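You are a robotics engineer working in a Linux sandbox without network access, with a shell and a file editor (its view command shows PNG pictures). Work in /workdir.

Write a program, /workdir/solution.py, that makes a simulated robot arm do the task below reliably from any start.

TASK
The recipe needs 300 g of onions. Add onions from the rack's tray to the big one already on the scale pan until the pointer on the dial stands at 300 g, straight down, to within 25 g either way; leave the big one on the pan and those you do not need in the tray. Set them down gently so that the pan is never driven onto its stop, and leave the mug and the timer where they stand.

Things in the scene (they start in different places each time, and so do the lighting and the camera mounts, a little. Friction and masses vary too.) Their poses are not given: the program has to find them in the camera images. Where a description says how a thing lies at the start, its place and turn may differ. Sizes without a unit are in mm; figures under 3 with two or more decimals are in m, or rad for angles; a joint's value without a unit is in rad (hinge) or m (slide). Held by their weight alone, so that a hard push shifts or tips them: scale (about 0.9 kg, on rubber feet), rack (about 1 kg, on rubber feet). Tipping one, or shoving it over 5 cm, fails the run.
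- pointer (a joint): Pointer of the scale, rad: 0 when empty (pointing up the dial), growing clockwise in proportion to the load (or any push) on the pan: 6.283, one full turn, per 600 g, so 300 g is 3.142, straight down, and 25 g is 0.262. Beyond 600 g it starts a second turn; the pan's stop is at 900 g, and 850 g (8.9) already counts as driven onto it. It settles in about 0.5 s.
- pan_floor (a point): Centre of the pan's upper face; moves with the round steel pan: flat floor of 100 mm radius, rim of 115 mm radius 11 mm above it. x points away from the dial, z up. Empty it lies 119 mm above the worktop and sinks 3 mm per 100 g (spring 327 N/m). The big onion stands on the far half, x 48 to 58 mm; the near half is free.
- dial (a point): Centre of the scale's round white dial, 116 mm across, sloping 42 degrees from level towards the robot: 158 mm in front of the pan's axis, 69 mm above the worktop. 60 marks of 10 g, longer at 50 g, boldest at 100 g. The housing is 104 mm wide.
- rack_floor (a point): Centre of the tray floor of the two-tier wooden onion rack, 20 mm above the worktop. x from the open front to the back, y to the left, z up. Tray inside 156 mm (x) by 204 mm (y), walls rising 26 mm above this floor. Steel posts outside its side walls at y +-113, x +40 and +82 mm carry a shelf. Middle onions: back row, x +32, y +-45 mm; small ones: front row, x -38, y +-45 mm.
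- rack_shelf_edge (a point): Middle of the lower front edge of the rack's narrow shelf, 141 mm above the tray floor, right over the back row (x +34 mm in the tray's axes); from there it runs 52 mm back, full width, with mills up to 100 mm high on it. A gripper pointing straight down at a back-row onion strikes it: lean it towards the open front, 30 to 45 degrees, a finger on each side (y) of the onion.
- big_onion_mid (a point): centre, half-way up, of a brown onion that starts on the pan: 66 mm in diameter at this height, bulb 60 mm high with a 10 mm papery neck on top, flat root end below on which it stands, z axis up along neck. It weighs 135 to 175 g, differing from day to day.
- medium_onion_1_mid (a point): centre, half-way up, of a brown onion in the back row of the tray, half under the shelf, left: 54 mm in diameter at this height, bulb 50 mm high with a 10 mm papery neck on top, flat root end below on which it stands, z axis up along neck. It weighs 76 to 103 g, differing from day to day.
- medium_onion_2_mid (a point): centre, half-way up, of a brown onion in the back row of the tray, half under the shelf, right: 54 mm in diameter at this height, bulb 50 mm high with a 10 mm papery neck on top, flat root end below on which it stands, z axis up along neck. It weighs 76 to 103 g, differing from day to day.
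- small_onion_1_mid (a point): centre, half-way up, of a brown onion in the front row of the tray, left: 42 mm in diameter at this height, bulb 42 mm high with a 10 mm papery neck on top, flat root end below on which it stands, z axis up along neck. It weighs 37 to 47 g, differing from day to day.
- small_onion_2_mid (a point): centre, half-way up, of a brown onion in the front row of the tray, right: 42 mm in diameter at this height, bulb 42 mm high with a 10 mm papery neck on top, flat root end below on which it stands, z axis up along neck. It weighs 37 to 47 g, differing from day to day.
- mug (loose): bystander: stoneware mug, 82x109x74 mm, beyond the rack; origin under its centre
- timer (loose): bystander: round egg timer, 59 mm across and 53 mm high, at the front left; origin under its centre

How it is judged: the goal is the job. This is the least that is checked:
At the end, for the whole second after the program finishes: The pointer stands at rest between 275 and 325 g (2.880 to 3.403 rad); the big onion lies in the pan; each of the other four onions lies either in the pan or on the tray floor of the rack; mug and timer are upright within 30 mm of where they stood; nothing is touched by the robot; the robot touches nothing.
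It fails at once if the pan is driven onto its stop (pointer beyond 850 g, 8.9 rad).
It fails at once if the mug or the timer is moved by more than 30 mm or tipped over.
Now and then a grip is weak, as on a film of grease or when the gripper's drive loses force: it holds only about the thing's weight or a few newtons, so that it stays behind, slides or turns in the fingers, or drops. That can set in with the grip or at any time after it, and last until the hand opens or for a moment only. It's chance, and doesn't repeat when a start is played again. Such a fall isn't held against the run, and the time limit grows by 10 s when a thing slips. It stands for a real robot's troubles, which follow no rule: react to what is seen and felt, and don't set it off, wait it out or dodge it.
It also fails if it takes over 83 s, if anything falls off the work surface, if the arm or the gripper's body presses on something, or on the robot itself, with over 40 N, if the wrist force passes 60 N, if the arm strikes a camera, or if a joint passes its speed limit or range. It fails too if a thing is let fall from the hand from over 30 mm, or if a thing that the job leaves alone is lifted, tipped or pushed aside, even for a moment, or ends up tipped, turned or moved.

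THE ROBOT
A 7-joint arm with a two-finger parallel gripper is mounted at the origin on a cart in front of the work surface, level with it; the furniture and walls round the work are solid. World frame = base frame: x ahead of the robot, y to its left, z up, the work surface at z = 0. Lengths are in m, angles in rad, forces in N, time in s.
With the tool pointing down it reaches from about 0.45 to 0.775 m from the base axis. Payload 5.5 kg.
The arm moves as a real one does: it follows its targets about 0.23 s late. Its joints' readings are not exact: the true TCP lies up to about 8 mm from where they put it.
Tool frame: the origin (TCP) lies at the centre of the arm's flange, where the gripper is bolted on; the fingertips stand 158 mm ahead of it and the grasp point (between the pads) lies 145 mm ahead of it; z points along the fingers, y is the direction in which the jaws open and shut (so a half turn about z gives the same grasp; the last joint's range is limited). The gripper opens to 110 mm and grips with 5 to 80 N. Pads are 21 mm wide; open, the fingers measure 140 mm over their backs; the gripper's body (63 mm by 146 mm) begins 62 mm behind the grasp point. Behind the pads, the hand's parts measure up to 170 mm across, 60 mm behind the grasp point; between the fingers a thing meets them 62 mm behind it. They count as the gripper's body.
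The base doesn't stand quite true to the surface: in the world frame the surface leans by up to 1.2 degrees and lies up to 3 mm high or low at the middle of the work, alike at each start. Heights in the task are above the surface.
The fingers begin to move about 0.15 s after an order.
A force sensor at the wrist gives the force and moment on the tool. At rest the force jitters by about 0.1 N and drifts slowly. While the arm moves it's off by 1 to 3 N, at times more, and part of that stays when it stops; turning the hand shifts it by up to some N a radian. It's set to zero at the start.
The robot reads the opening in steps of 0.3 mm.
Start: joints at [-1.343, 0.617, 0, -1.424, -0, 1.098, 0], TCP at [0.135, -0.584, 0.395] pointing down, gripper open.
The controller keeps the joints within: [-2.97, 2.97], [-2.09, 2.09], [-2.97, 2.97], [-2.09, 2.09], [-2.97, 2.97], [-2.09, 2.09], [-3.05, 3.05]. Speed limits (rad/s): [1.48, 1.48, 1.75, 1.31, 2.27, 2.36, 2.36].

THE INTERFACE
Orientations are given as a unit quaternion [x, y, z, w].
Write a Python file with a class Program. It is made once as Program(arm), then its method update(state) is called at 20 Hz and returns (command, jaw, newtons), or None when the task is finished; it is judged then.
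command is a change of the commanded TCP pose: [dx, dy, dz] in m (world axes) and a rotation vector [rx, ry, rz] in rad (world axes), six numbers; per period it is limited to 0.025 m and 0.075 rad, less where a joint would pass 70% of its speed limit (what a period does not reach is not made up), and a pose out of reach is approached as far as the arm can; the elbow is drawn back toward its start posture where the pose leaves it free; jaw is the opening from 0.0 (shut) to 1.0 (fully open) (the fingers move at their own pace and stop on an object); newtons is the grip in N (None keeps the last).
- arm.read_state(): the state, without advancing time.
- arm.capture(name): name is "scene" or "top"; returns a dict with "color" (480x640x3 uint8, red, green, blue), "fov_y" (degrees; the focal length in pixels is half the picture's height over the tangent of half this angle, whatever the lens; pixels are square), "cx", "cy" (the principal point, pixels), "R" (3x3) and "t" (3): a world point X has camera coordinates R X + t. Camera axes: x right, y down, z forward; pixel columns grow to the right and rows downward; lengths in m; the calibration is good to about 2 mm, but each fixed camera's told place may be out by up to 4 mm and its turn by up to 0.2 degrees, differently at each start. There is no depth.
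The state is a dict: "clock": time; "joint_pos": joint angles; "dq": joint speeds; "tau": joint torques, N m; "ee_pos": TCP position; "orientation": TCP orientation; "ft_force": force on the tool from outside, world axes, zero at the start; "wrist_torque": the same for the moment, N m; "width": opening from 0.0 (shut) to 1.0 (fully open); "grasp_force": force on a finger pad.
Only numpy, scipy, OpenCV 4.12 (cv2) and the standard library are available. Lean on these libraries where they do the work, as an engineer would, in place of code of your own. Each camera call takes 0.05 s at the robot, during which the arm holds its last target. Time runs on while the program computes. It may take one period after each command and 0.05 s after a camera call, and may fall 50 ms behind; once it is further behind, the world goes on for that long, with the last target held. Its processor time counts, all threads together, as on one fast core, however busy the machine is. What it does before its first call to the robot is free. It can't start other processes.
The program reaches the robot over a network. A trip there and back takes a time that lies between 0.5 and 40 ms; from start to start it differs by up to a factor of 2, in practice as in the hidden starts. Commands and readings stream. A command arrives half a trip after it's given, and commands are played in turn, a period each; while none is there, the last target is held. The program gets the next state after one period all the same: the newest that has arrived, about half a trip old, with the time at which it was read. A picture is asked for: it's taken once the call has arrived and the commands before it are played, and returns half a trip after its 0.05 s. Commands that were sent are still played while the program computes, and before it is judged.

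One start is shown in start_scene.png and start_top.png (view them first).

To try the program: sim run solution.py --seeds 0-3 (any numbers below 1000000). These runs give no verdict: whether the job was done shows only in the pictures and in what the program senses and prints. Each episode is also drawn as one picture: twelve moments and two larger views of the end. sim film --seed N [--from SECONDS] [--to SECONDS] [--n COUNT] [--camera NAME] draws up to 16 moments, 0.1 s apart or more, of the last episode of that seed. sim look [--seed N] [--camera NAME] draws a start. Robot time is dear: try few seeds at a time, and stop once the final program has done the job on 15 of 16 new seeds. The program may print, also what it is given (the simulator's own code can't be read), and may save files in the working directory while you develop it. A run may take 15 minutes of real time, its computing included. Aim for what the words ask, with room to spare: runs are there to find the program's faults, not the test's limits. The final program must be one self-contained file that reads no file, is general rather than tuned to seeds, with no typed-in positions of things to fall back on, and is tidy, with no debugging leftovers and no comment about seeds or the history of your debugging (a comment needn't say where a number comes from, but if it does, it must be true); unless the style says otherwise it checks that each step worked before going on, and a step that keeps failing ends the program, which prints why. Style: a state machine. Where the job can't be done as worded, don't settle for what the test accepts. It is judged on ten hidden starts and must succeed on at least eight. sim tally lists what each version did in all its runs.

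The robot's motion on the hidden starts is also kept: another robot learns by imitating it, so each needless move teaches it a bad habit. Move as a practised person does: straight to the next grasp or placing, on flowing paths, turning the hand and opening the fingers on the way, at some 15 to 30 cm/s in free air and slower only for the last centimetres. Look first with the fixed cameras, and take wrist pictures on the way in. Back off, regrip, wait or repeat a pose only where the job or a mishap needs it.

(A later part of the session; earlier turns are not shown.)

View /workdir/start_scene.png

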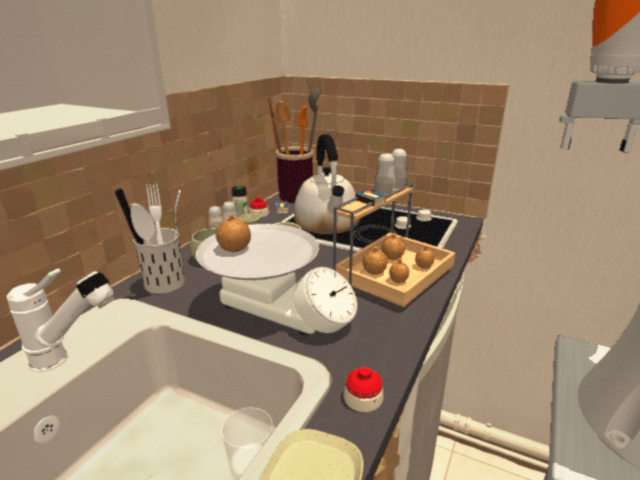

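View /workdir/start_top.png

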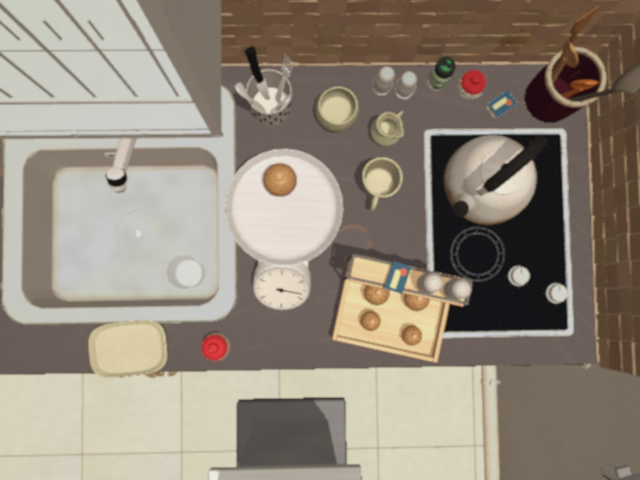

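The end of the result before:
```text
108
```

```bash
cd /workdir && md5sum solution.py && sim run solution.py --seeds 200-203
```

```text
187e5145260480a746a0419d695872d8  solution.py
seed 200: ran (16.39 s, 0.19 s of it while the program computed)
  peaks (forces smoothed over 0.04 s; joint_speed as a share of its limit): {'wrist_N': 5.32, 'joint_speed': 0.49}
  printed:
      0.4 s  5 onions seen, the dial shows 153 g
      8.9 s  medium onion added, the dial shows 236 g
     15.0 s  small onion added, the dial shows 279 g
     15.0 s  done, the dial shows 279 g
seed 201: ran (16.38 s, 0.23 s of it while the program computed)
  peaks (forces smoothed over 0.04 s; joint_speed as a share of its limit): {'wrist_N': 5.82, 'joint_speed': 0.5}
  printed:
      0.4 s  5 onions seen, the dial shows 165 g
      8.6 s  medium onion added, the dial shows 247 g
     15.0 s  small onion added, the dial shows 285 g
     15.0 s  done, the dial shows 285 g
seed 202: ran (16.32 s, 0.22 s of it while the program computed)
  peaks (forces smoothed over 0.04 s; joint_speed as a share of its limit): {'wrist_N': 5.74, 'joint_speed': 0.5}
  printed:
      0.3 s  5 onions seen, the dial shows 163 g
      8.6 s  medium onion added, the dial shows 256 g
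     15.0 s  small onion added, the dial shows 299 g
     15.0 s  done, the dial shows 299 g
seed 203: ran (16.84 s, 0.17 s of it while the program computed)
  peaks (forces smoothed over 0.04 s; joint_speed as a share of its limit): {'wrist_N': 5.24, 'joint_speed': 0.48}
  printed:
      0.4 s  5 onions seen, the dial shows 145 g
      9.0 s  medium onion added, the dial shows 241 g
     15.5 s  small onion added, the dial shows 288 g
     15.5 s  done, the dial shows 288 g
seed 200 drawn, picture: /workdir/pics/film_71_200.png
seed 201 drawn, picture: /workdir/pics/film_71_201.png
seed 202 drawn, picture: /workdir/pics/film_71_202.png
seed 203 drawn, picture: /workdir/pics/film_71_203.png
4 run
```

View /workdir/pics/film_71_200.png

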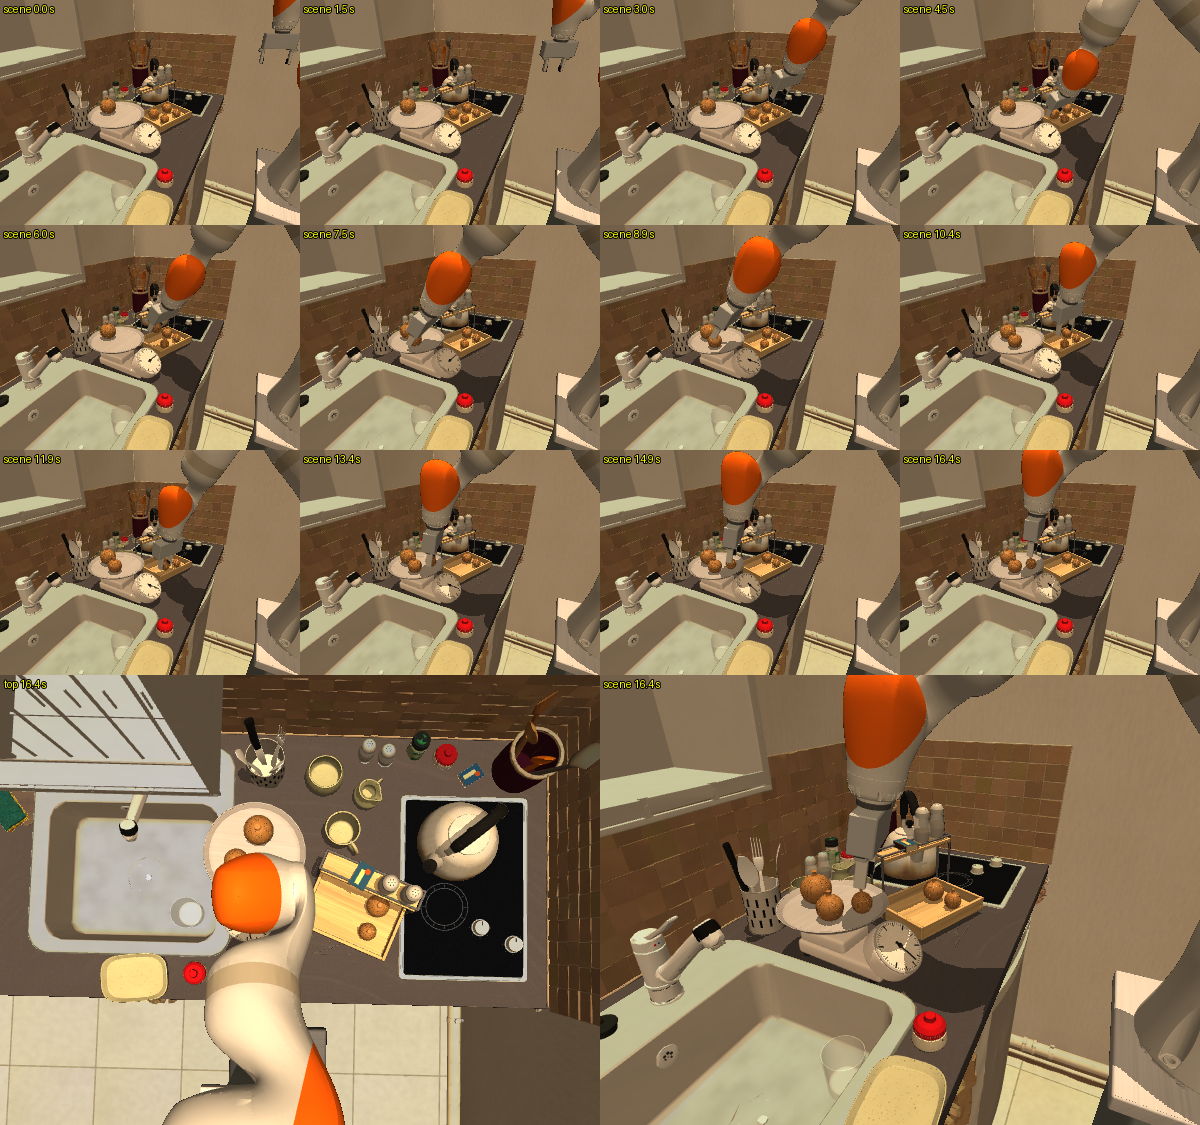

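```bash
cd /workdir && sim run solution.py --seeds 204-209
```

```text
seed 204: ran (17.39 s, 0.11 s of it while the program computed)
  peaks (forces smoothed over 0.04 s; joint_speed as a share of its limit): {'wrist_N': 5.62, 'joint_speed': 0.48}
  printed:
      0.3 s  5 onions seen, the dial shows 159 g
      5.0 s  the grip went weak
      9.8 s  medium onion added, the dial shows 251 g
     16.0 s  small onion added, the dial shows 290 g
     16.0 s  done, the dial shows 290 g
seed 205: ran (16.18 s, 0.18 s of it while the program computed)
  peaks (forces smoothed over 0.04 s; joint_speed as a share of its limit): {'wrist_N': 6.21, 'joint_speed': 0.51}
  printed:
      0.3 s  5 onions seen, the dial shows 174 g
      8.7 s  medium onion added, the dial shows 267 g
     14.8 s  small onion added, the dial shows 310 g
     14.8 s  done, the dial shows 310 g
seed 206: ran (16.42 s, 0.12 s of it while the program computed)
  peaks (forces smoothed over 0.04 s; joint_speed as a share of its limit): {'wrist_N': 5.02, 'joint_speed': 0.5}
  printed:
      0.3 s  5 onions seen, the dial shows 147 g
      8.7 s  medium onion added, the dial shows 243 g
     15.1 s  small onion added, the dial shows 284 g
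     15.1 s  done, the dial shows 284 g
seed 207: ran (17.19 s, 0.18 s of it while the program computed)
  peaks (forces smoothed over 0.04 s; joint_speed as a share of its limit): {'wrist_N': 5.67, 'joint_speed': 0.49}
  printed:
      0.3 s  5 onions seen, the dial shows 163 g
      5.0 s  the grip went weak
      9.7 s  medium onion added, the dial shows 251 g
     15.8 s  small onion added, the dial shows 293 g
     15.8 s  done, the dial shows 293 g
seed 208: ran (25.22 s, 0.51 s of it while the program computed)
  peaks (forces smoothed over 0.04 s; joint_speed as a share of its limit): {'wrist_N': 6.04, 'joint_speed': 0.5}
  printed:
      0.5 s  5 onions seen, the dial shows 143 g
      8.9 s  medium onion added, the dial shows 234 g
     15.5 s  small onion added, the dial shows 273 g
     18.6 s  the grip went weak
     23.9 s  small onion added, the dial shows 315 g
     23.9 s  done, the dial shows 315 g
seed 209: ran (16.18 s, 0.28 s of it while the program computed)
  peaks (forces smoothed over 0.04 s; joint_speed as a share of its limit): {'wrist_N': 5.1, 'joint_speed': 0.46}
  printed:
      0.4 s  5 onions seen, the dial shows 162 g
      8.7 s  medium onion added, the dial shows 249 g
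     14.8 s  small onion added, the dial shows 285 g
     14.8 s  done, the dial shows 285 g
seed 204 drawn, picture: /workdir/pics/film_77_204.png
seed 205 drawn, picture: /workdir/pics/film_77_205.png
seed 206 drawn, picture: /workdir/pics/film_77_206.png
seed 207 drawn, picture: /workdir/pics/film_77_207.png
seed 208 drawn, picture: /workdir/pics/film_77_208.png
seed 209 drawn, picture: /workdir/pics/film_77_209.png
6 run
```

```bash
cd /workdir && sim film --seed 204 --from 4.4 --to 7.4 --n 16 --camera scene; sim film --seed 208 --from 18 --to 21 --n 16 --camera scene
```

View /workdir/pics/film_77_208.png

```text
picture: /workdir/pics/part_2_204.png
picture: /workdir/pics/part_3_208.png
```

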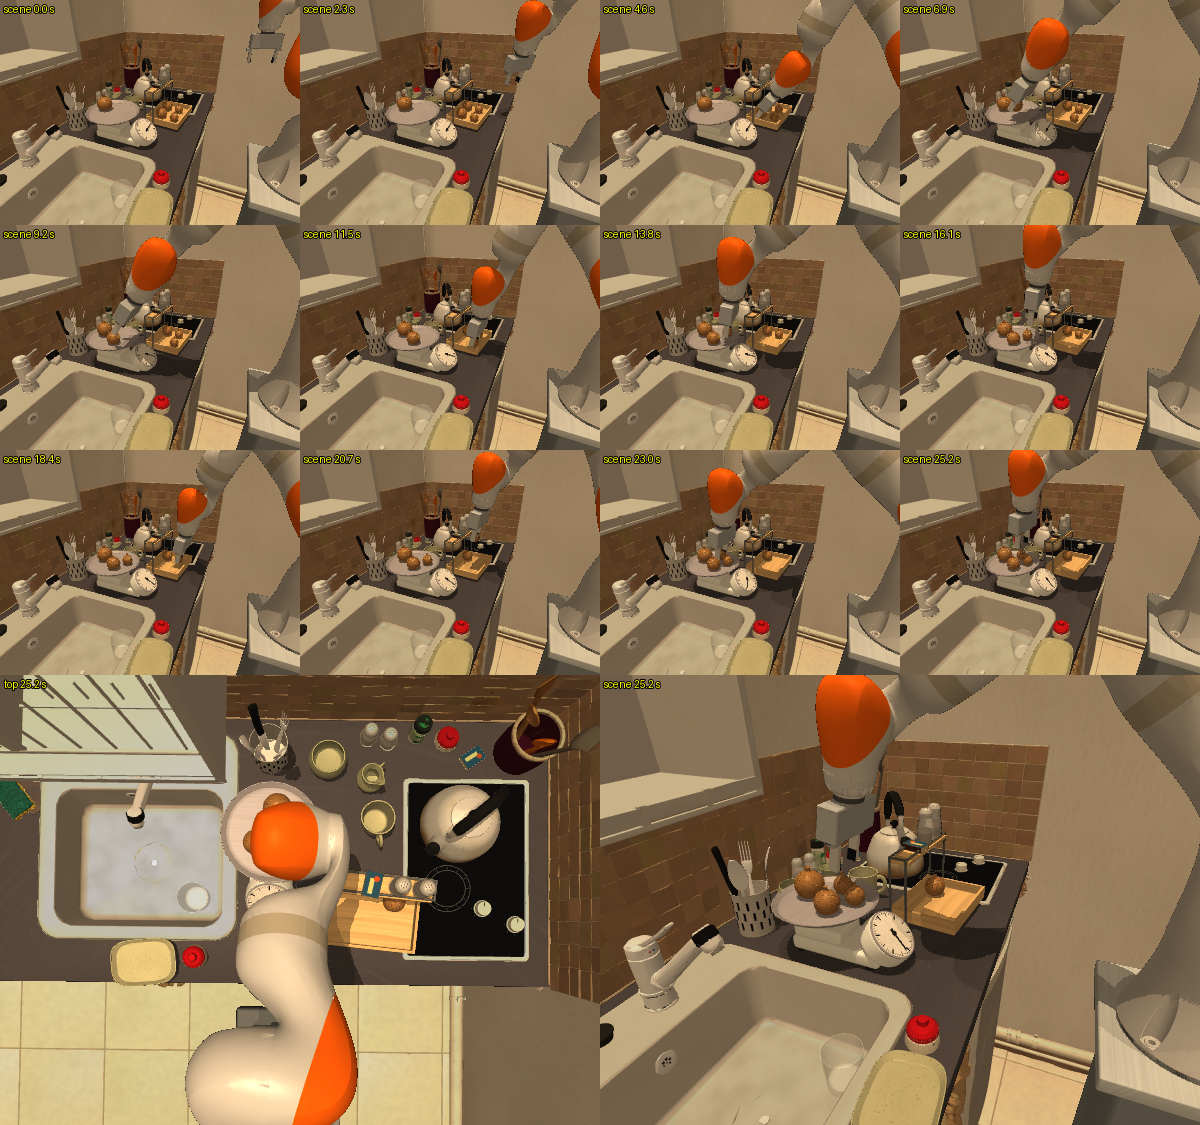

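View /workdir/pics/part_2_204.png

```bash
cd /workdir && cat mkdev.py; cat lg.py; ls ex | tail -60; python3 - <<'E'
import pickle,glob
f=sorted(glob.glob('ex/r*.pkl'))[0]
d=pickle.load(open(f,'rb')); print(type(d), d.keys() if hasattr(d,'keys') else len(d))
E
```

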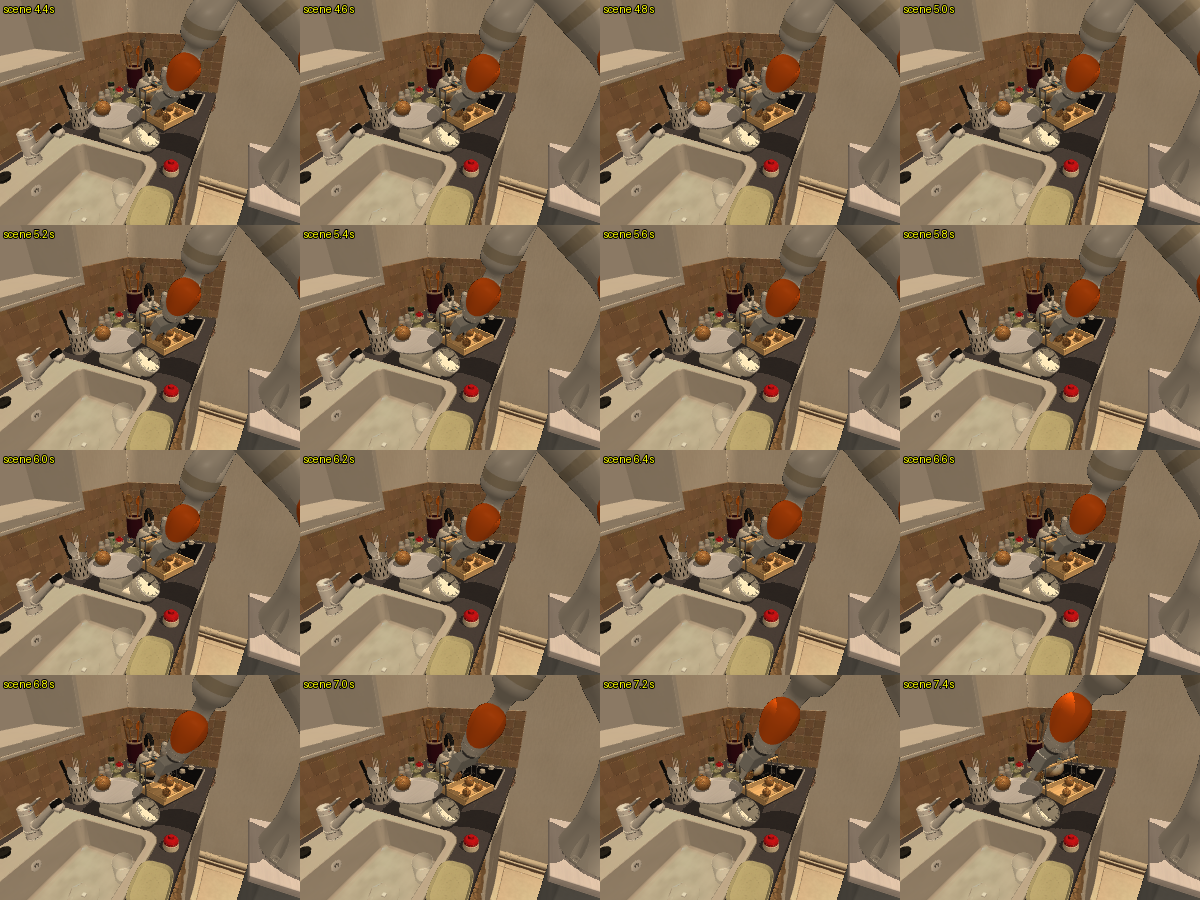

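```text
import sys
s=open('solution.py').read()
s+='''

import pickle, time
Base = Program
class Spy:
    def __init__(s, arm): s.arm=arm; s.shots=[]
    def read_state(s): return s.arm.read_state()
    def capture(s, n):
        a=s.arm.read_state(); c=s.arm.capture(n); s.shots.append((n,a,s.arm.read_state(),c,s.owner.now)); return c
_ho = hand_offset
def hand_offset(*x):
    r=_ho(*x); print('   offset',np.round(r[0]*1e3,1),round(r[1],3)); return r
class Program(Base):
    def __init__(s, arm):
        super().__init__(Spy(arm)); s.arm.owner=s; s.log=[]; s.now=''
        for n in 'look choose reach sight_hand grip carry put_back set_down release weigh recover look_again'.split():
            def w(f=getattr(s,n),n=n):
                s.now=n
                return (yield from f())
            setattr(s,n,w)
    def update(s, st):
        r=super().update(st)
        s.log.append((s.now,st,s.hand.pose.copy(),s.hand.position(),s.hand.opening))
        if r is None:
            pickle.dump((s.log,s.arm.shots),open('/workdir/ex/r%.4f.pkl'%s.arm.shots[0][3]['t'][1],'wb')); print('   file r%.4f'%s.arm.shots[0][3]['t'][1])
        return r
'''
if len(sys.argv)>1: s+=open(sys.argv[1]).read()
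open('dev.py','w').write(s)
from common import *
from solution import *
import sys
np.set_printoptions(suppress=True,linewidth=220,precision=2)
log,shots=pickle.load(open('ex/%s.pkl'%sys.argv[1],'rb'))
a,b,k=float(sys.argv[2]),float(sys.argv[3]),int(sys.argv[4])
for n,st,p,m,o in log[::k]:
    if a<=st['clock']<=b: print('%5.2f %-10s'%(st['clock'],n),np.round(p[:3]*1e3),np.round(np.degrees(p[3:])),'lag',np.round((p[:3]-m)*1e3,1),'F',st['ft_force'].round(1),'w %.1f/%.0f g %.1f'%(st['width']*110,o*1e3,st['grasp_force']),'q',st['joint_pos'][2:],'dq %.2f(%d)'%((r:=abs(st['dq'])/[1.48,1.48,1.75,1.31,2.27,2.36,2.36]).max(),r.argmax()+1))
e0.589.pkl
r0.5576.pkl
r0.5650.pkl
r0.5656.pkl
r0.5672.pkl
r0.5691.pkl
r0.5722.pkl
r0.5732.pkl
r0.5738.pkl
r0.5739.pkl
r0.5789.pkl
r0.5790.pkl
r0.5802.pkl
r0.5844.pkl
r0.5875.pkl
r0.5884.pkl
r0.5888.pkl
r0.5896.pkl
r0.5937.pkl
r0.5938.pkl
r0.5974.pkl
<class 'tuple'> 2
```

```bash
cd /workdir && python3 - <<'E'
import pickle,glob,numpy as np
np.set_printoptions(suppress=True,linewidth=220,precision=1)
for f in sorted(glob.glob('ex/r*.pkl')):
    log,_=pickle.load(open(f,'rb'))
    for i in range(1,len(log)):
        if log[i][0] in('carry','put_back') and log[i-1][0]=='grip':
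            print(f[3:10],'%5.2f'%log[i][1]['clock'],np.array([l[1]['grasp_force'] for l in log[i-3:i+14]]), 'w',np.array([l[1]['width']*110 for l in log[i-2:i+4]]))
E
```

```text
r0.5576  5.00 [ 0.  0.  0. 20. 20. 20. 20. 20. 20. 20. 20. 20. 20. 20. 20. 20. 20.] w [66.9 60.2 52.6 52.6 52.6 52.6]
r0.5576  9.91 [ 0.  0.  0. 20. 20. 20. 20. 20. 20. 20. 20. 20. 20. 20. 20. 20. 20.] w [66.9 60.2 52.6 52.6 52.6 52.6]
r0.5576 16.58 [ 0.   0.   0.  18.7 20.  20.  20.  20.  20.  20.  20.  20.  20.  20.  20.  20.  20. ] w [63.  56.2 41.  40.6 40.6 40.6]
r0.5576 22.91 [ 0.  0.  0. 17. 20. 20. 20. 20. 20. 20. 20. 20. 20. 20. 20. 20. 20.] w [63.  56.2 40.6 40.6 40.6 40.6]
r0.5650  4.87 [ 0.  0.  0. 20. 20. 20. 20. 20. 20. 20. 20. 20. 20. 20. 20. 20. 20.] w [63.9 57.1 52.6 52.6 52.6 52.6]
r0.5650 11.58 [ 0.   0.   0.  20.1 20.  20.  20.  20.  20.  20.  20.  20.  20.  20.  20.  20.  20. ] w [63.  53.8 40.6 40.6 40.6 40.6]
r0.5650 17.99 [ 0.   0.   0.  20.  20.  20.  15.   2.6  1.1  1.   1.   1.   0.8  1.   0.   0.   0. ] w [63.  43.1 40.6 40.6 40.6 40.6]
r0.5650 23.30 [ 0.  0.  0. 20. 20. 20. 20. 20. 20. 20. 20. 20. 20. 20. 20. 20. 20.] w [63.  51.3 40.6 40.6 40.6 40.6]
r0.5656  4.83 [ 0.   0.   0.2 20.  20.  20.  20.  20.  20.  20.  20.  20.  20.  20.  20.  20.  20. ] w [63.9 55.  52.6 52.6 52.6 52.6]
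r0.5656 11.72 [ 0.   0.   0.  20.1 20.  20.  20.  19.2 18.5 18.4 18.4 18.4 18.4 18.4 18.4 18.4 18.4] w [63.  53.8 40.6 40.6 40.6 40.6]
r0.5656 18.53 [ 0.   0.   0.  20.1 20.  20.  20.  20.  20.  20.  20.  20.  20.  20.  20.  20.  20. ] w [63.  53.8 40.6 40.6 40.6 40.6]
r0.5672  4.64 [ 0.  0.  0. 20. 20. 20. 20. 20. 20. 20. 20. 20. 20. 20. 20. 20. 20.] w [66.9 60.2 52.6 52.6 52.6 52.6]
r0.5672 11.39 [ 0.   0.   0.  17.7 20.  20.  20.  16.5 11.1 10.6 10.5 10.5 10.5 10.5 10.5 10.5 10.5] w [63.  56.2 40.6 40.6 40.6 40.6]
r0.5691  4.73 [ 0.  0.  0. 20. 20. 20. 20. 20. 20. 20. 20. 20. 20. 20. 20. 20. 20.] w [63.9 57.1 52.6 52.6 52.6 52.6]
r0.5722  4.84 [ 0.  0.  0. 20. 20. 20. 20. 20. 20. 20. 20. 20. 20. 20. 20. 20. 20.] w [66.9 60.2 52.6 52.6 52.6 52.6]
r0.5722 11.36 [ 0.  0.  0. 20. 20. 20. 20. 20. 20. 20. 20. 20. 20. 20. 20. 20. 20.] w [66.9 60.2 52.6 52.6 52.6 52.6]
r0.5722 18.23 [ 0.   0.   0.  20.  20.  20.  20.  19.6 19.3 19.3 19.3 19.3 19.3 19.3 19.3 19.3 19.3] w [63.  51.3 40.6 40.6 40.6 40.6]
r0.5722 25.03 [ 0.  0.  0. 20. 20. 20. 20. 20. 20. 20. 20. 20. 20. 20. 20. 20. 20.] w [63.  63.  40.6 40.6 40.6 40.6]
r0.5732  4.76 [ 0.  0.  0. 20. 20. 20. 20. 20. 20. 20. 20. 20. 20. 20. 20. 20. 20.] w [63.9 57.1 52.3 52.3 52.3 52.3]
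r0.5732 11.68 [ 0.  0.  0. 20. 20. 20. 20. 20. 20. 20. 20. 20. 20. 20. 20. 20. 20.] w [58.1 51.3 40.6 40.6 40.6 40.6]
r0.5732 18.51 [ 0.   0.   0.  17.6 20.  20.  20.  20.  20.  20.  20.  20.  20.  20.  20.  20.  20. ] w [63.  56.2 40.6 40.6 40.6 40.6]
r0.5738  5.19 [ 0.  0.  0. 20. 20. 20. 20. 20. 20. 20. 20. 20. 20. 20. 20. 20. 20.] w [63.9 57.1 52.6 52.6 52.6 52.6]
r0.5738 11.78 [ 0.   0.   0.  20.6 20.  20.  20.  20.  20.  20.  20.  20.  20.  20.  20.  20.  20. ] w [63.  56.2 41.  40.6 40.6 40.6]
r0.5739  4.98 [ 0.  0.  0. 20. 20. 20. 20. 20. 20. 20. 20. 20. 20. 20. 20. 20. 20.] w [66.9 60.2 52.3 52.3 52.3 52.3]
r0.5739 11.37 [ 0.   0.   0.  20.1 20.  20.  20.   0.   0.   0.   0.   0.   0.   0.   0.   0.   0. ] w [63.  53.8 40.6 40.6 40.6 40.6]
r0.5739 17.34 [ 0.   0.   0.  20.1 20.  20.  20.  20.  20.  20.  20.  20.  20.  20.  20.  20.  20. ] w [63.  53.8 40.6 40.6 40.6 40.6]
r0.5789  4.88 [ 0.  0.  0. 20. 20. 20. 20. 20. 20. 20. 20. 20. 20. 20. 20. 20. 20.] w [63.9 57.1 52.6 52.6 52.6 52.6]
r0.5789 11.75 [ 0.   0.   0.  20.  20.  20.  20.  15.5 12.6 12.2 12.2 12.2 12.2 12.2 12.2 12.2 12.2] w [58.1 51.3 40.6 40.6 40.6 40.6]
r0.5789 19.15 [ 0.  0.  1. 20. 20. 20. 20. 20. 20. 20. 20. 20. 20. 20. 20. 20. 20.] w [63.3 47.4 42.8 42.8 42.8 42.8]
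r0.5790  5.88 [ 0.  0.  0. 20. 20. 20. 20. 20. 20. 20. 20. 20. 20. 20. 20. 20. 20.] w [63.9 57.1 52.3 52.3 52.3 52.3]
r0.5790 12.74 [ 0.  0.  0. 20. 20. 20. 20. 20. 20. 20. 20. 20. 20. 20. 20. 20. 20.] w [57.5 46.5 40.6 40.6 40.6 40.6]
r0.5790 19.52 [ 0.  0.  0. 20. 20. 20. 20. 20. 20. 20. 20. 20. 20. 20. 20. 20. 20.] w [63.  63.  40.6 40.6 40.6 40.6]
r0.5802  4.92 [ 0.   0.   0.5 20.  20.  20.  20.  20.  20.  20.  20.  20.  20.  20.  20.  20.  20. ] w [63.9 55.  52.6 52.6 52.6 52.6]
r0.5802 11.41 [ 0.   0.   0.  20.1 20.  20.  20.  17.8 16.8 16.7 16.7 16.7 16.7 16.7 16.7 16.7 16.7] w [63.  53.8 40.6 40.6 40.6 40.6]
r0.5844  4.97 [ 0.  0.  0. 20. 20. 20. 20. 20. 20. 20. 20. 20. 20. 20. 20. 20. 20.] w [66.9 60.2 52.3 52.3 52.3 52.3]
r0.5844 11.45 [ 0.  0.  0. 20. 20. 20. 20. 20. 20. 20. 20. 20. 20. 20. 20. 20. 20.] w [63.3 47.1 40.6 40.6 40.6 40.6]
r0.5875  4.75 [ 0.  0.  0. 20. 20. 20. 20. 20. 20. 20. 20. 20. 20. 20. 20.  5.  5.] w [66.9 60.2 52.6 52.6 52.6 52.6]
r0.5875  7.65 [ 0.  0.  0. 20. 20. 20. 20. 20. 20. 20. 20. 20. 20. 20. 20. 20. 20.] w [66.9 60.2 52.6 52.6 52.6 52.6]
r0.5875 14.52 [ 0.  0.  0. 20.  5.  5.  5.  5.  5.  5.  5.  5.  5.  5.  5.  5.  5.] w [58.1 43.7 40.6 41.3 41.3 41.3]
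r0.5875 15.69 [ 0.  0.  0. 20.  5.  5.  5.  5.  5.  5.  5.  5.  5.  5.  5.  5.  5.] w [56.8 43.7 40.6 41.3 41.3 41.3]
r0.5875 16.86 [ 0.  0.  0. 20.  5.  5.  5.  5.  5.  5.  5.  5.  5.  5.  5.  5.  5.] w [56.8 46.5 40.6 41.3 41.3 41.3]
r0.5875 18.02 [ 0.  0.  0. 20.  5.  5.  5.  5.  5.  5.  5.  5.  5.  5.  5.  5.  5.] w [56.8 48.9 40.6 41.3 41.3 41.3]
r0.5875 19.18 [ 0.  0.  0. 20.  5.] w [57.5 46.5 40.6 41.3]
r0.5884  4.75 [ 0.  0.  0. 20. 20. 20. 20.  0.  0.  0.  0.  0.  0.  0.  0.  0.  0.] w [66.9 60.2 52.6 52.6 52.6 52.6]
r0.5884 10.59 [ 0.  0.  0. 20. 20. 20. 20. 20. 20. 20. 20. 20. 20. 20. 20. 20. 20.] w [66.9 60.2 52.6 52.6 52.6 52.6]
r0.5884 16.96 [ 0.  0.  0. 20. 20. 20. 20. 20. 20. 20. 20. 20. 20. 20. 20. 20. 20.] w [63.  51.3 40.6 40.6 40.6 40.6]
r0.5888  4.71 [ 0.   0.   0.  20.  20.  20.  20.  20.   8.  20.1 20.  20.  20.  20.  20.  20.  20. ] w [66.9 60.2 52.6 52.6 52.6 52.6]
r0.5888 12.37 [ 0.  0.  0. 20. 20. 20. 20. 20. 20. 20. 20. 20. 20. 20. 20. 20. 20.] w [75.2 59.3 52.6 52.6 52.6 52.6]
r0.5888 19.15 [ 0.   0.   0.  20.2 20.  20.  20.  20.  20.  20.  20.  20.  20.  20.  20.  20.  20. ] w [63.  56.2 41.  40.6 40.6 40.6]
r0.5896  5.12 [ 0.  0.  0. 20. 20. 20. 20. 20. 20. 20. 20. 20. 20. 20. 20. 20. 20.] w [66.9 60.2 52.6 52.6 52.6 52.6]
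r0.5896 12.09 [ 0.  0.  0. 20. 20. 20. 20. 20. 20. 20. 20. 20. 20. 20. 20. 20. 20.] w [63.  56.2 41.  40.6 40.6 40.6]
r0.5896 18.82 [ 0.   0.   0.  20.2 20.  20.  20.  17.  14.8 14.6 14.5 14.5 14.5 14.5 14.5 14.5 14.5] w [58.1 58.1 40.6 40.6 40.6 40.6]
r0.5937  4.73 [ 0.  0.  0. 20. 20. 20. 20. 20. 20. 20. 20. 20. 20. 20. 20. 20. 20.] w [66.9 60.2 52.3 52.3 52.3 52.3]
r0.5937 11.11 [ 0.  0.  0. 20. 20. 20. 20. 20. 20. 20. 20. 20. 20. 20. 20. 20. 20.] w [63.  56.2 41.  40.6 40.6 40.6]
r0.5938  4.87 [ 0.  0.  0. 20. 20. 20. 20. 20. 20. 20. 20. 20. 20. 20. 20. 20. 20.] w [63.9 57.1 52.6 52.6 52.6 52.6]
r0.5938 12.76 [ 0.  0.  0. 20. 20. 20. 20. 20. 20. 20. 20. 20. 20. 20. 20. 20. 20.] w [63.  46.1 40.6 40.6 40.6 40.6]
r0.5974  5.26 [ 0.  0.  0. 20. 20. 20. 20. 20. 20. 20. 20. 20. 20. 20. 20. 20. 20.] w [63.9 55.  52.6 52.6 52.6 52.6]
r0.5974 11.49 [ 0.  0.  0. 20. 20. 20. 20. 20. 20. 20. 20. 20. 20. 20. 20. 20. 20.] w [58.1 48.9 40.6 40.6 40.6 40.6]
```

```bash
cd /workdir && sim run solution.py --seeds 210-215
```

```text
seed 210: ran (16.15 s, 0.25 s of it while the program computed)
  peaks (forces smoothed over 0.04 s; joint_speed as a share of its limit): {'wrist_N': 5.72, 'joint_speed': 0.46}
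  printed:
      0.4 s  5 onions seen, the dial shows 169 g
      8.6 s  medium onion added, the dial shows 263 g
     14.8 s  small onion added, the dial shows 310 g
     14.8 s  done, the dial shows 310 g
seed 211: ran (16.28 s, 0.25 s of it while the program computed)
  peaks (forces smoothed over 0.04 s; joint_speed as a share of its limit): {'wrist_N': 6.09, 'joint_speed': 0.46}
  printed:
      0.4 s  5 onions seen, the dial shows 151 g
      8.7 s  medium onion added, the dial shows 245 g
     14.9 s  small onion added, the dial shows 284 g
     14.9 s  done, the dial shows 284 g
seed 212: ran (22.61 s, 0.23 s of it while the program computed)
  peaks (forces smoothed over 0.04 s; joint_speed as a share of its limit): {'wrist_N': 6.07, 'joint_speed': 0.44}
  printed:
      0.4 s  5 onions seen, the dial shows 151 g
      8.6 s  medium onion added, the dial shows 229 g
     14.8 s  small onion added, the dial shows 266 g
     21.2 s  small onion added, the dial shows 307 g
     21.2 s  done, the dial shows 307 g
seed 213: ran (17.68 s, 0.27 s of it while the program computed)
  peaks (forces smoothed over 0.04 s; joint_speed as a share of its limit): {'wrist_N': 15.47, 'joint_speed': 0.49}
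  printed:
      0.4 s  5 onions seen, the dial shows 150 g
      8.9 s  medium onion added, the dial shows 244 g
     11.7 s  the grip went weak
     16.3 s  small onion added, the dial shows 282 g
     16.3 s  done, the dial shows 282 g
seed 214: ran (22.26 s, 0.26 s of it while the program computed)
  peaks (forces smoothed over 0.04 s; joint_speed as a share of its limit): {'wrist_N': 5.96, 'joint_speed': 0.47}
  printed:
      0.4 s  5 onions seen, the dial shows 153 g
      8.7 s  medium onion added, the dial shows 235 g
     14.6 s  small onion added, the dial shows 271 g
     20.9 s  small onion added, the dial shows 311 g
     20.9 s  done, the dial shows 311 g
seed 215: ran (22.83 s, 0.09 s of it while the program computed)
  peaks (forces smoothed over 0.04 s; joint_speed as a share of its limit): {'wrist_N': 5.37, 'joint_speed': 0.5}
  printed:
      0.3 s  5 onions seen, the dial shows 146 g
      8.5 s  medium onion added, the dial shows 226 g
     14.7 s  small onion added, the dial shows 265 g
     21.5 s  small onion added, the dial shows 309 g
     21.5 s  done, the dial shows 309 g
seed 210 drawn, picture: /workdir/pics/film_83_210.png
seed 211 drawn, picture: /workdir/pics/film_83_211.png
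seed 212 drawn, picture: /workdir/pics/film_83_212.png
seed 213 drawn, picture: /workdir/pics/film_83_213.png
seed 214 drawn, picture: /workdir/pics/film_83_214.png
seed 215 drawn, picture: /workdir/pics/film_83_215.png
6 run
```

```bash
cd /workdir && python3 - <<'E'
import cv2,glob,numpy as np
for name,seeds in (('a',range(200,208)),('b',range(208,216))):
    tiles=[]
    for s in seeds:
        im=cv2.imread(sorted(glob.glob(f'pics/film_*_{s}.png'))[-1])
        t=cv2.resize(im[800:1070,730:1030],None,fx=1.6,fy=1.6,interpolation=cv2.INTER_CUBIC)
        cv2.putText(t,str(s),(5,25),0,0.8,(0,255,255),2); tiles.append(t)
    cv2.imwrite(f'pics/ends_{name}.png',np.vstack([np.hstack(tiles[:4]),np.hstack(tiles[4:])]))
E
sim film --seed 213 --from 11.3 --to 13.6 --n 16 --camera scene; sim tally
```

View /workdir/pics/ends_a.png

View /workdir/pics/ends_b.png

View /workdir/pics/film_83_213.png

```text
picture: /workdir/pics/part_4_213.png
versions 1-10: 56 runs
version 11, dev.py: 1 runs, on seeds 100; peak wrist force 9 N, highest fall 0 mm, largest shift of a thing to be left alone 0 mm
version 12, dropdev.py: 1 runs, on seeds 101; peak wrist force 6 N, highest fall 0 mm, largest shift of a thing to be left alone 0 mm
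version 13, dropdev.py: 1 runs, on seeds 102; peak wrist force 5 N, highest fall 0 mm, largest shift of a thing to be left alone 0 mm
version 14, dropdev.py: 1 runs, on seeds 5; peak wrist force 6 N, highest fall 44 mm, largest shift of a thing to be left alone 0 mm
version 15, dropdev.py: 1 runs, on seeds 103; peak wrist force 6 N, highest fall 34 mm, largest shift of a thing to be left alone 0 mm
version 16, dropdev.py: 1 runs, on seeds 104; peak wrist force 18 N, highest fall 31 mm, largest shift of a thing to be left alone 9 mm
version 17, dropdev.py: 1 runs, on seeds 105; peak wrist force 6 N, highest fall 42 mm, largest shift of a thing to be left alone 0 mm
version 18, dropdev.py: 1 runs, on seeds 104; peak wrist force 6 N, highest fall 31 mm, largest shift of a thing to be left alone 0 mm
version 19, dropdev.py: 1 runs, on seeds 106; peak wrist force 4 N, highest fall 17 mm, largest shift of a thing to be left alone 0 mm
version 20, dev.py: 1 runs, on seeds 107; peak wrist force 0 N, highest fall 0 mm, largest shift of a thing to be left alone 0 mm
version 21, dev.py: 1 runs, on seeds 107; peak wrist force 6 N, highest fall 0 mm, largest shift of a thing to be left alone 0 mm
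version 22, solution.py as it stands: 16 runs, on seeds 200-215; peak wrist force 16 N, highest fall 0 mm, largest shift of a thing to be left alone 0 mm
```

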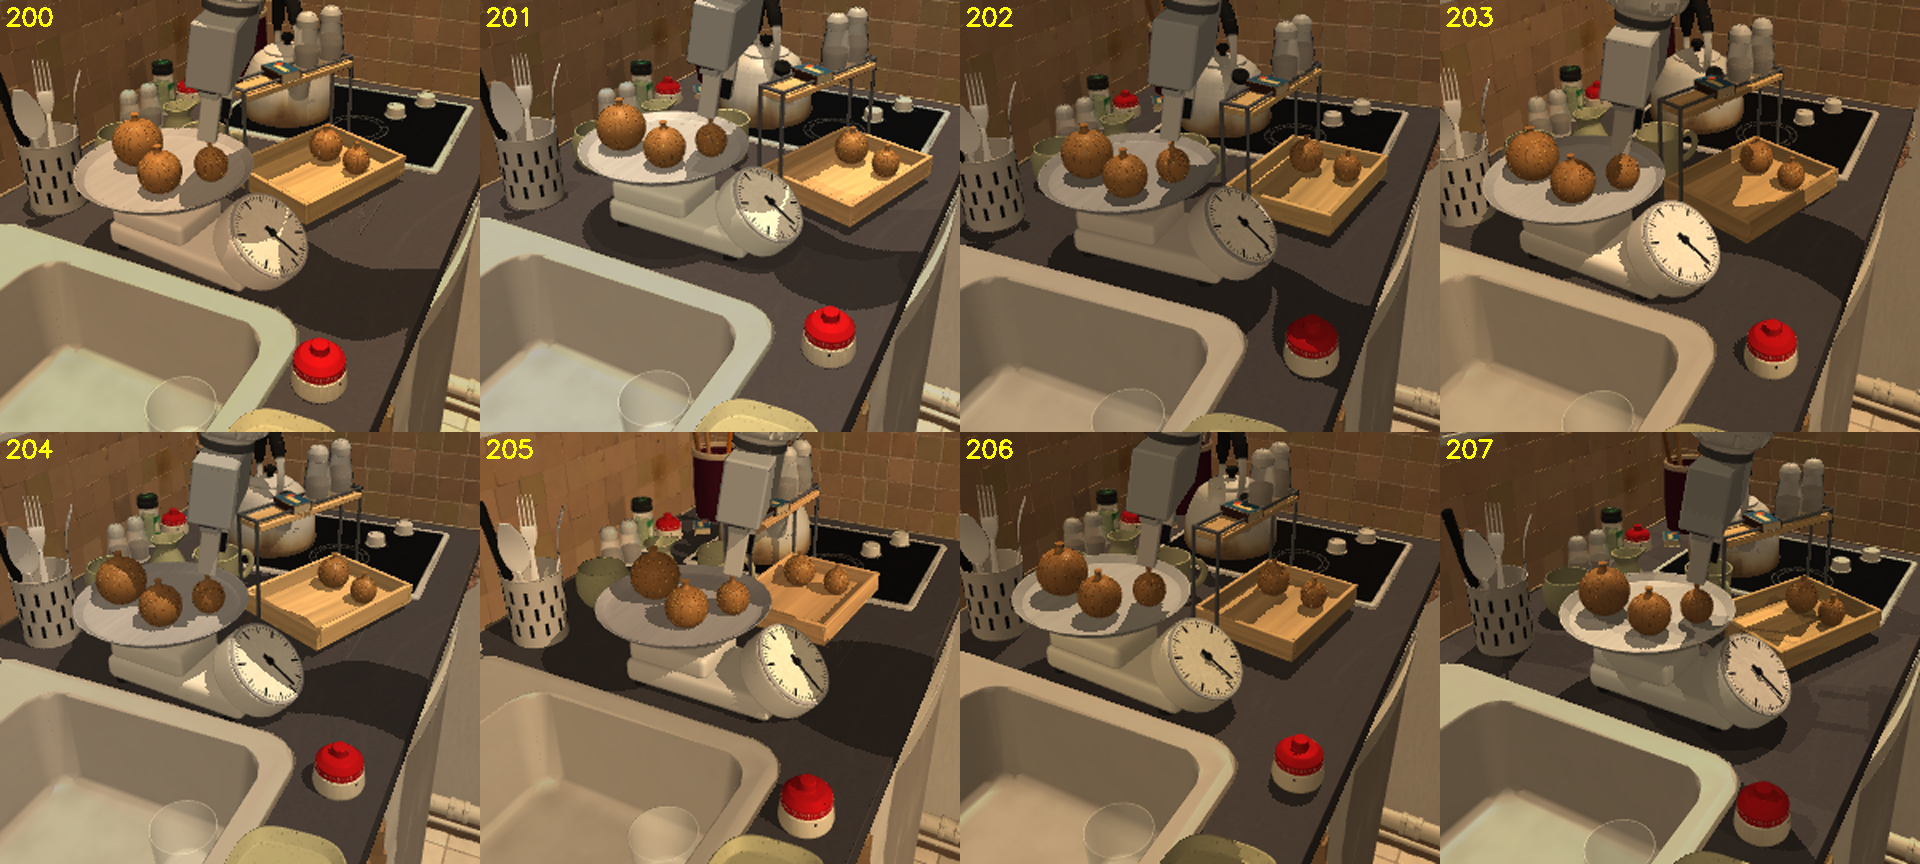

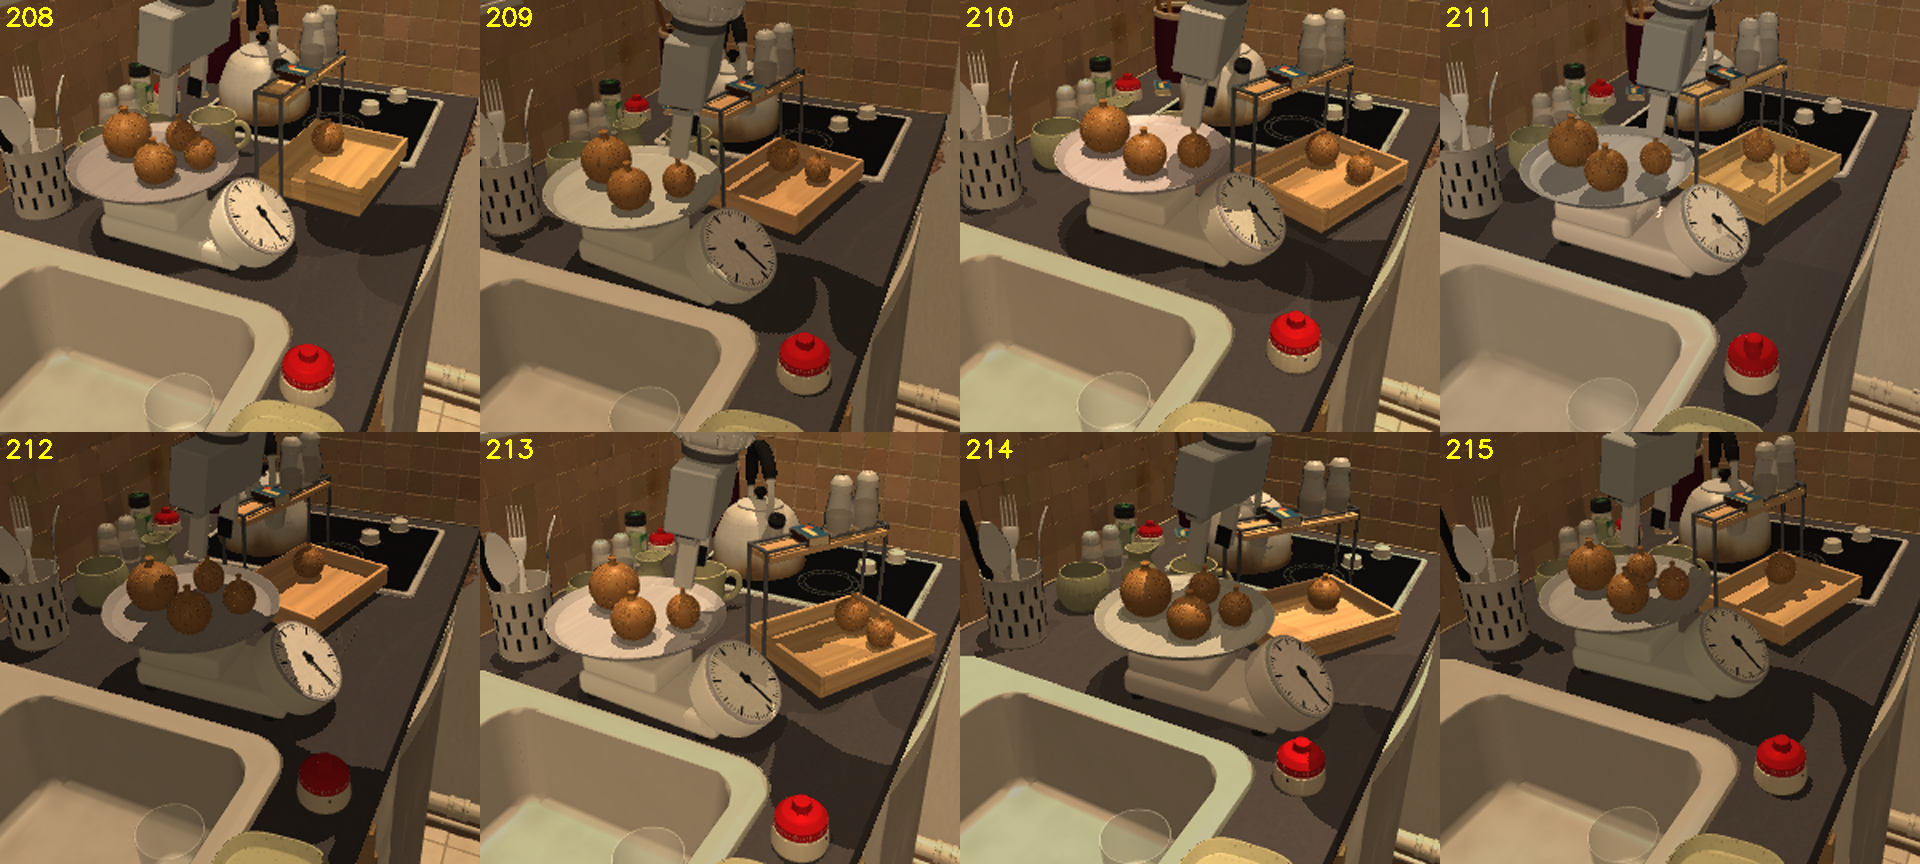

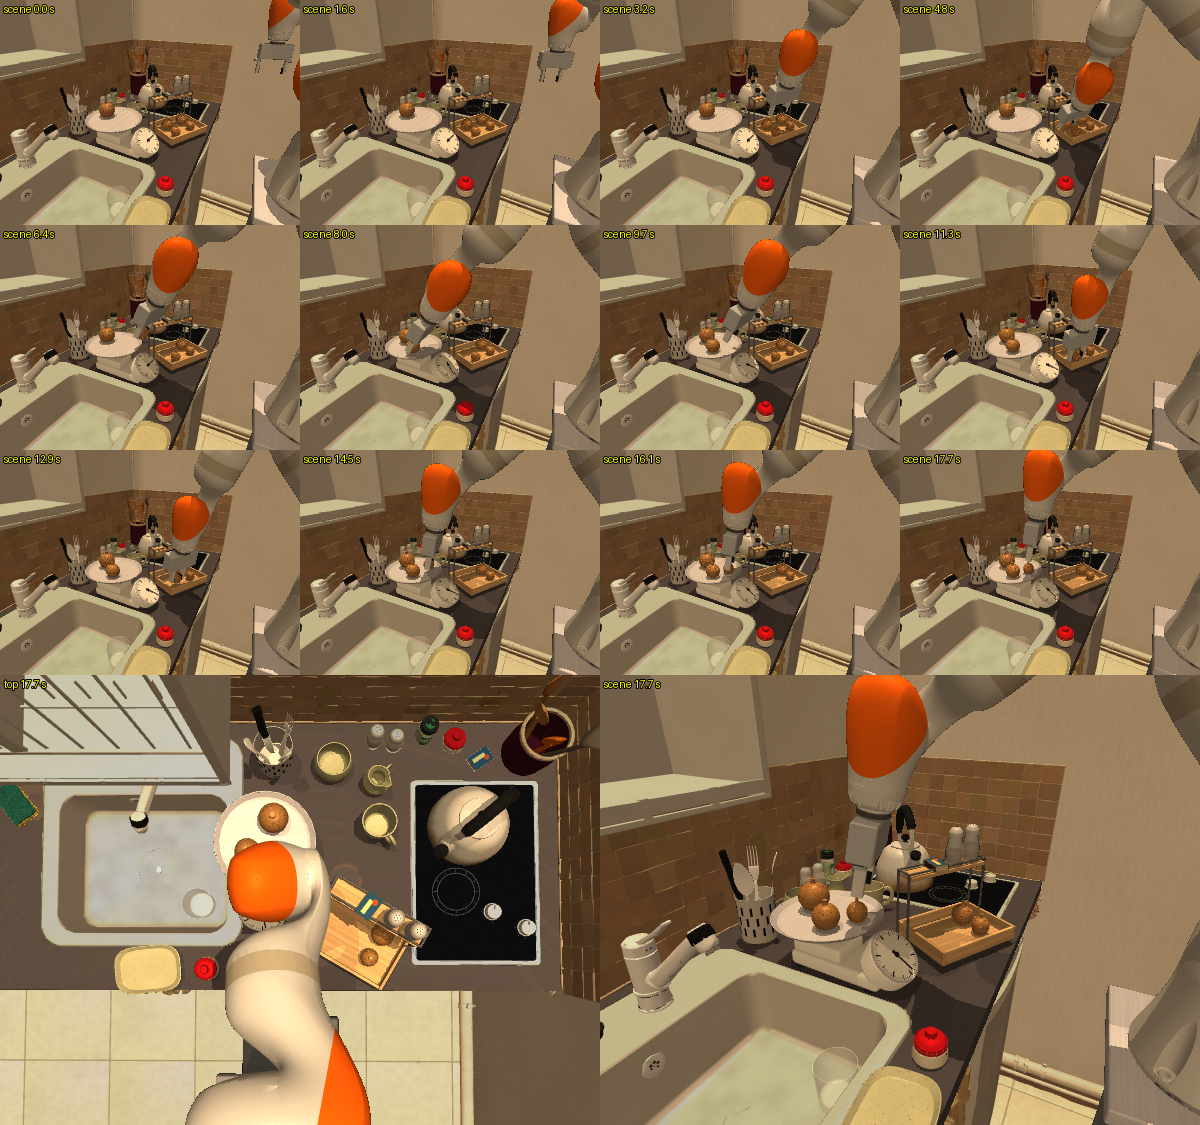

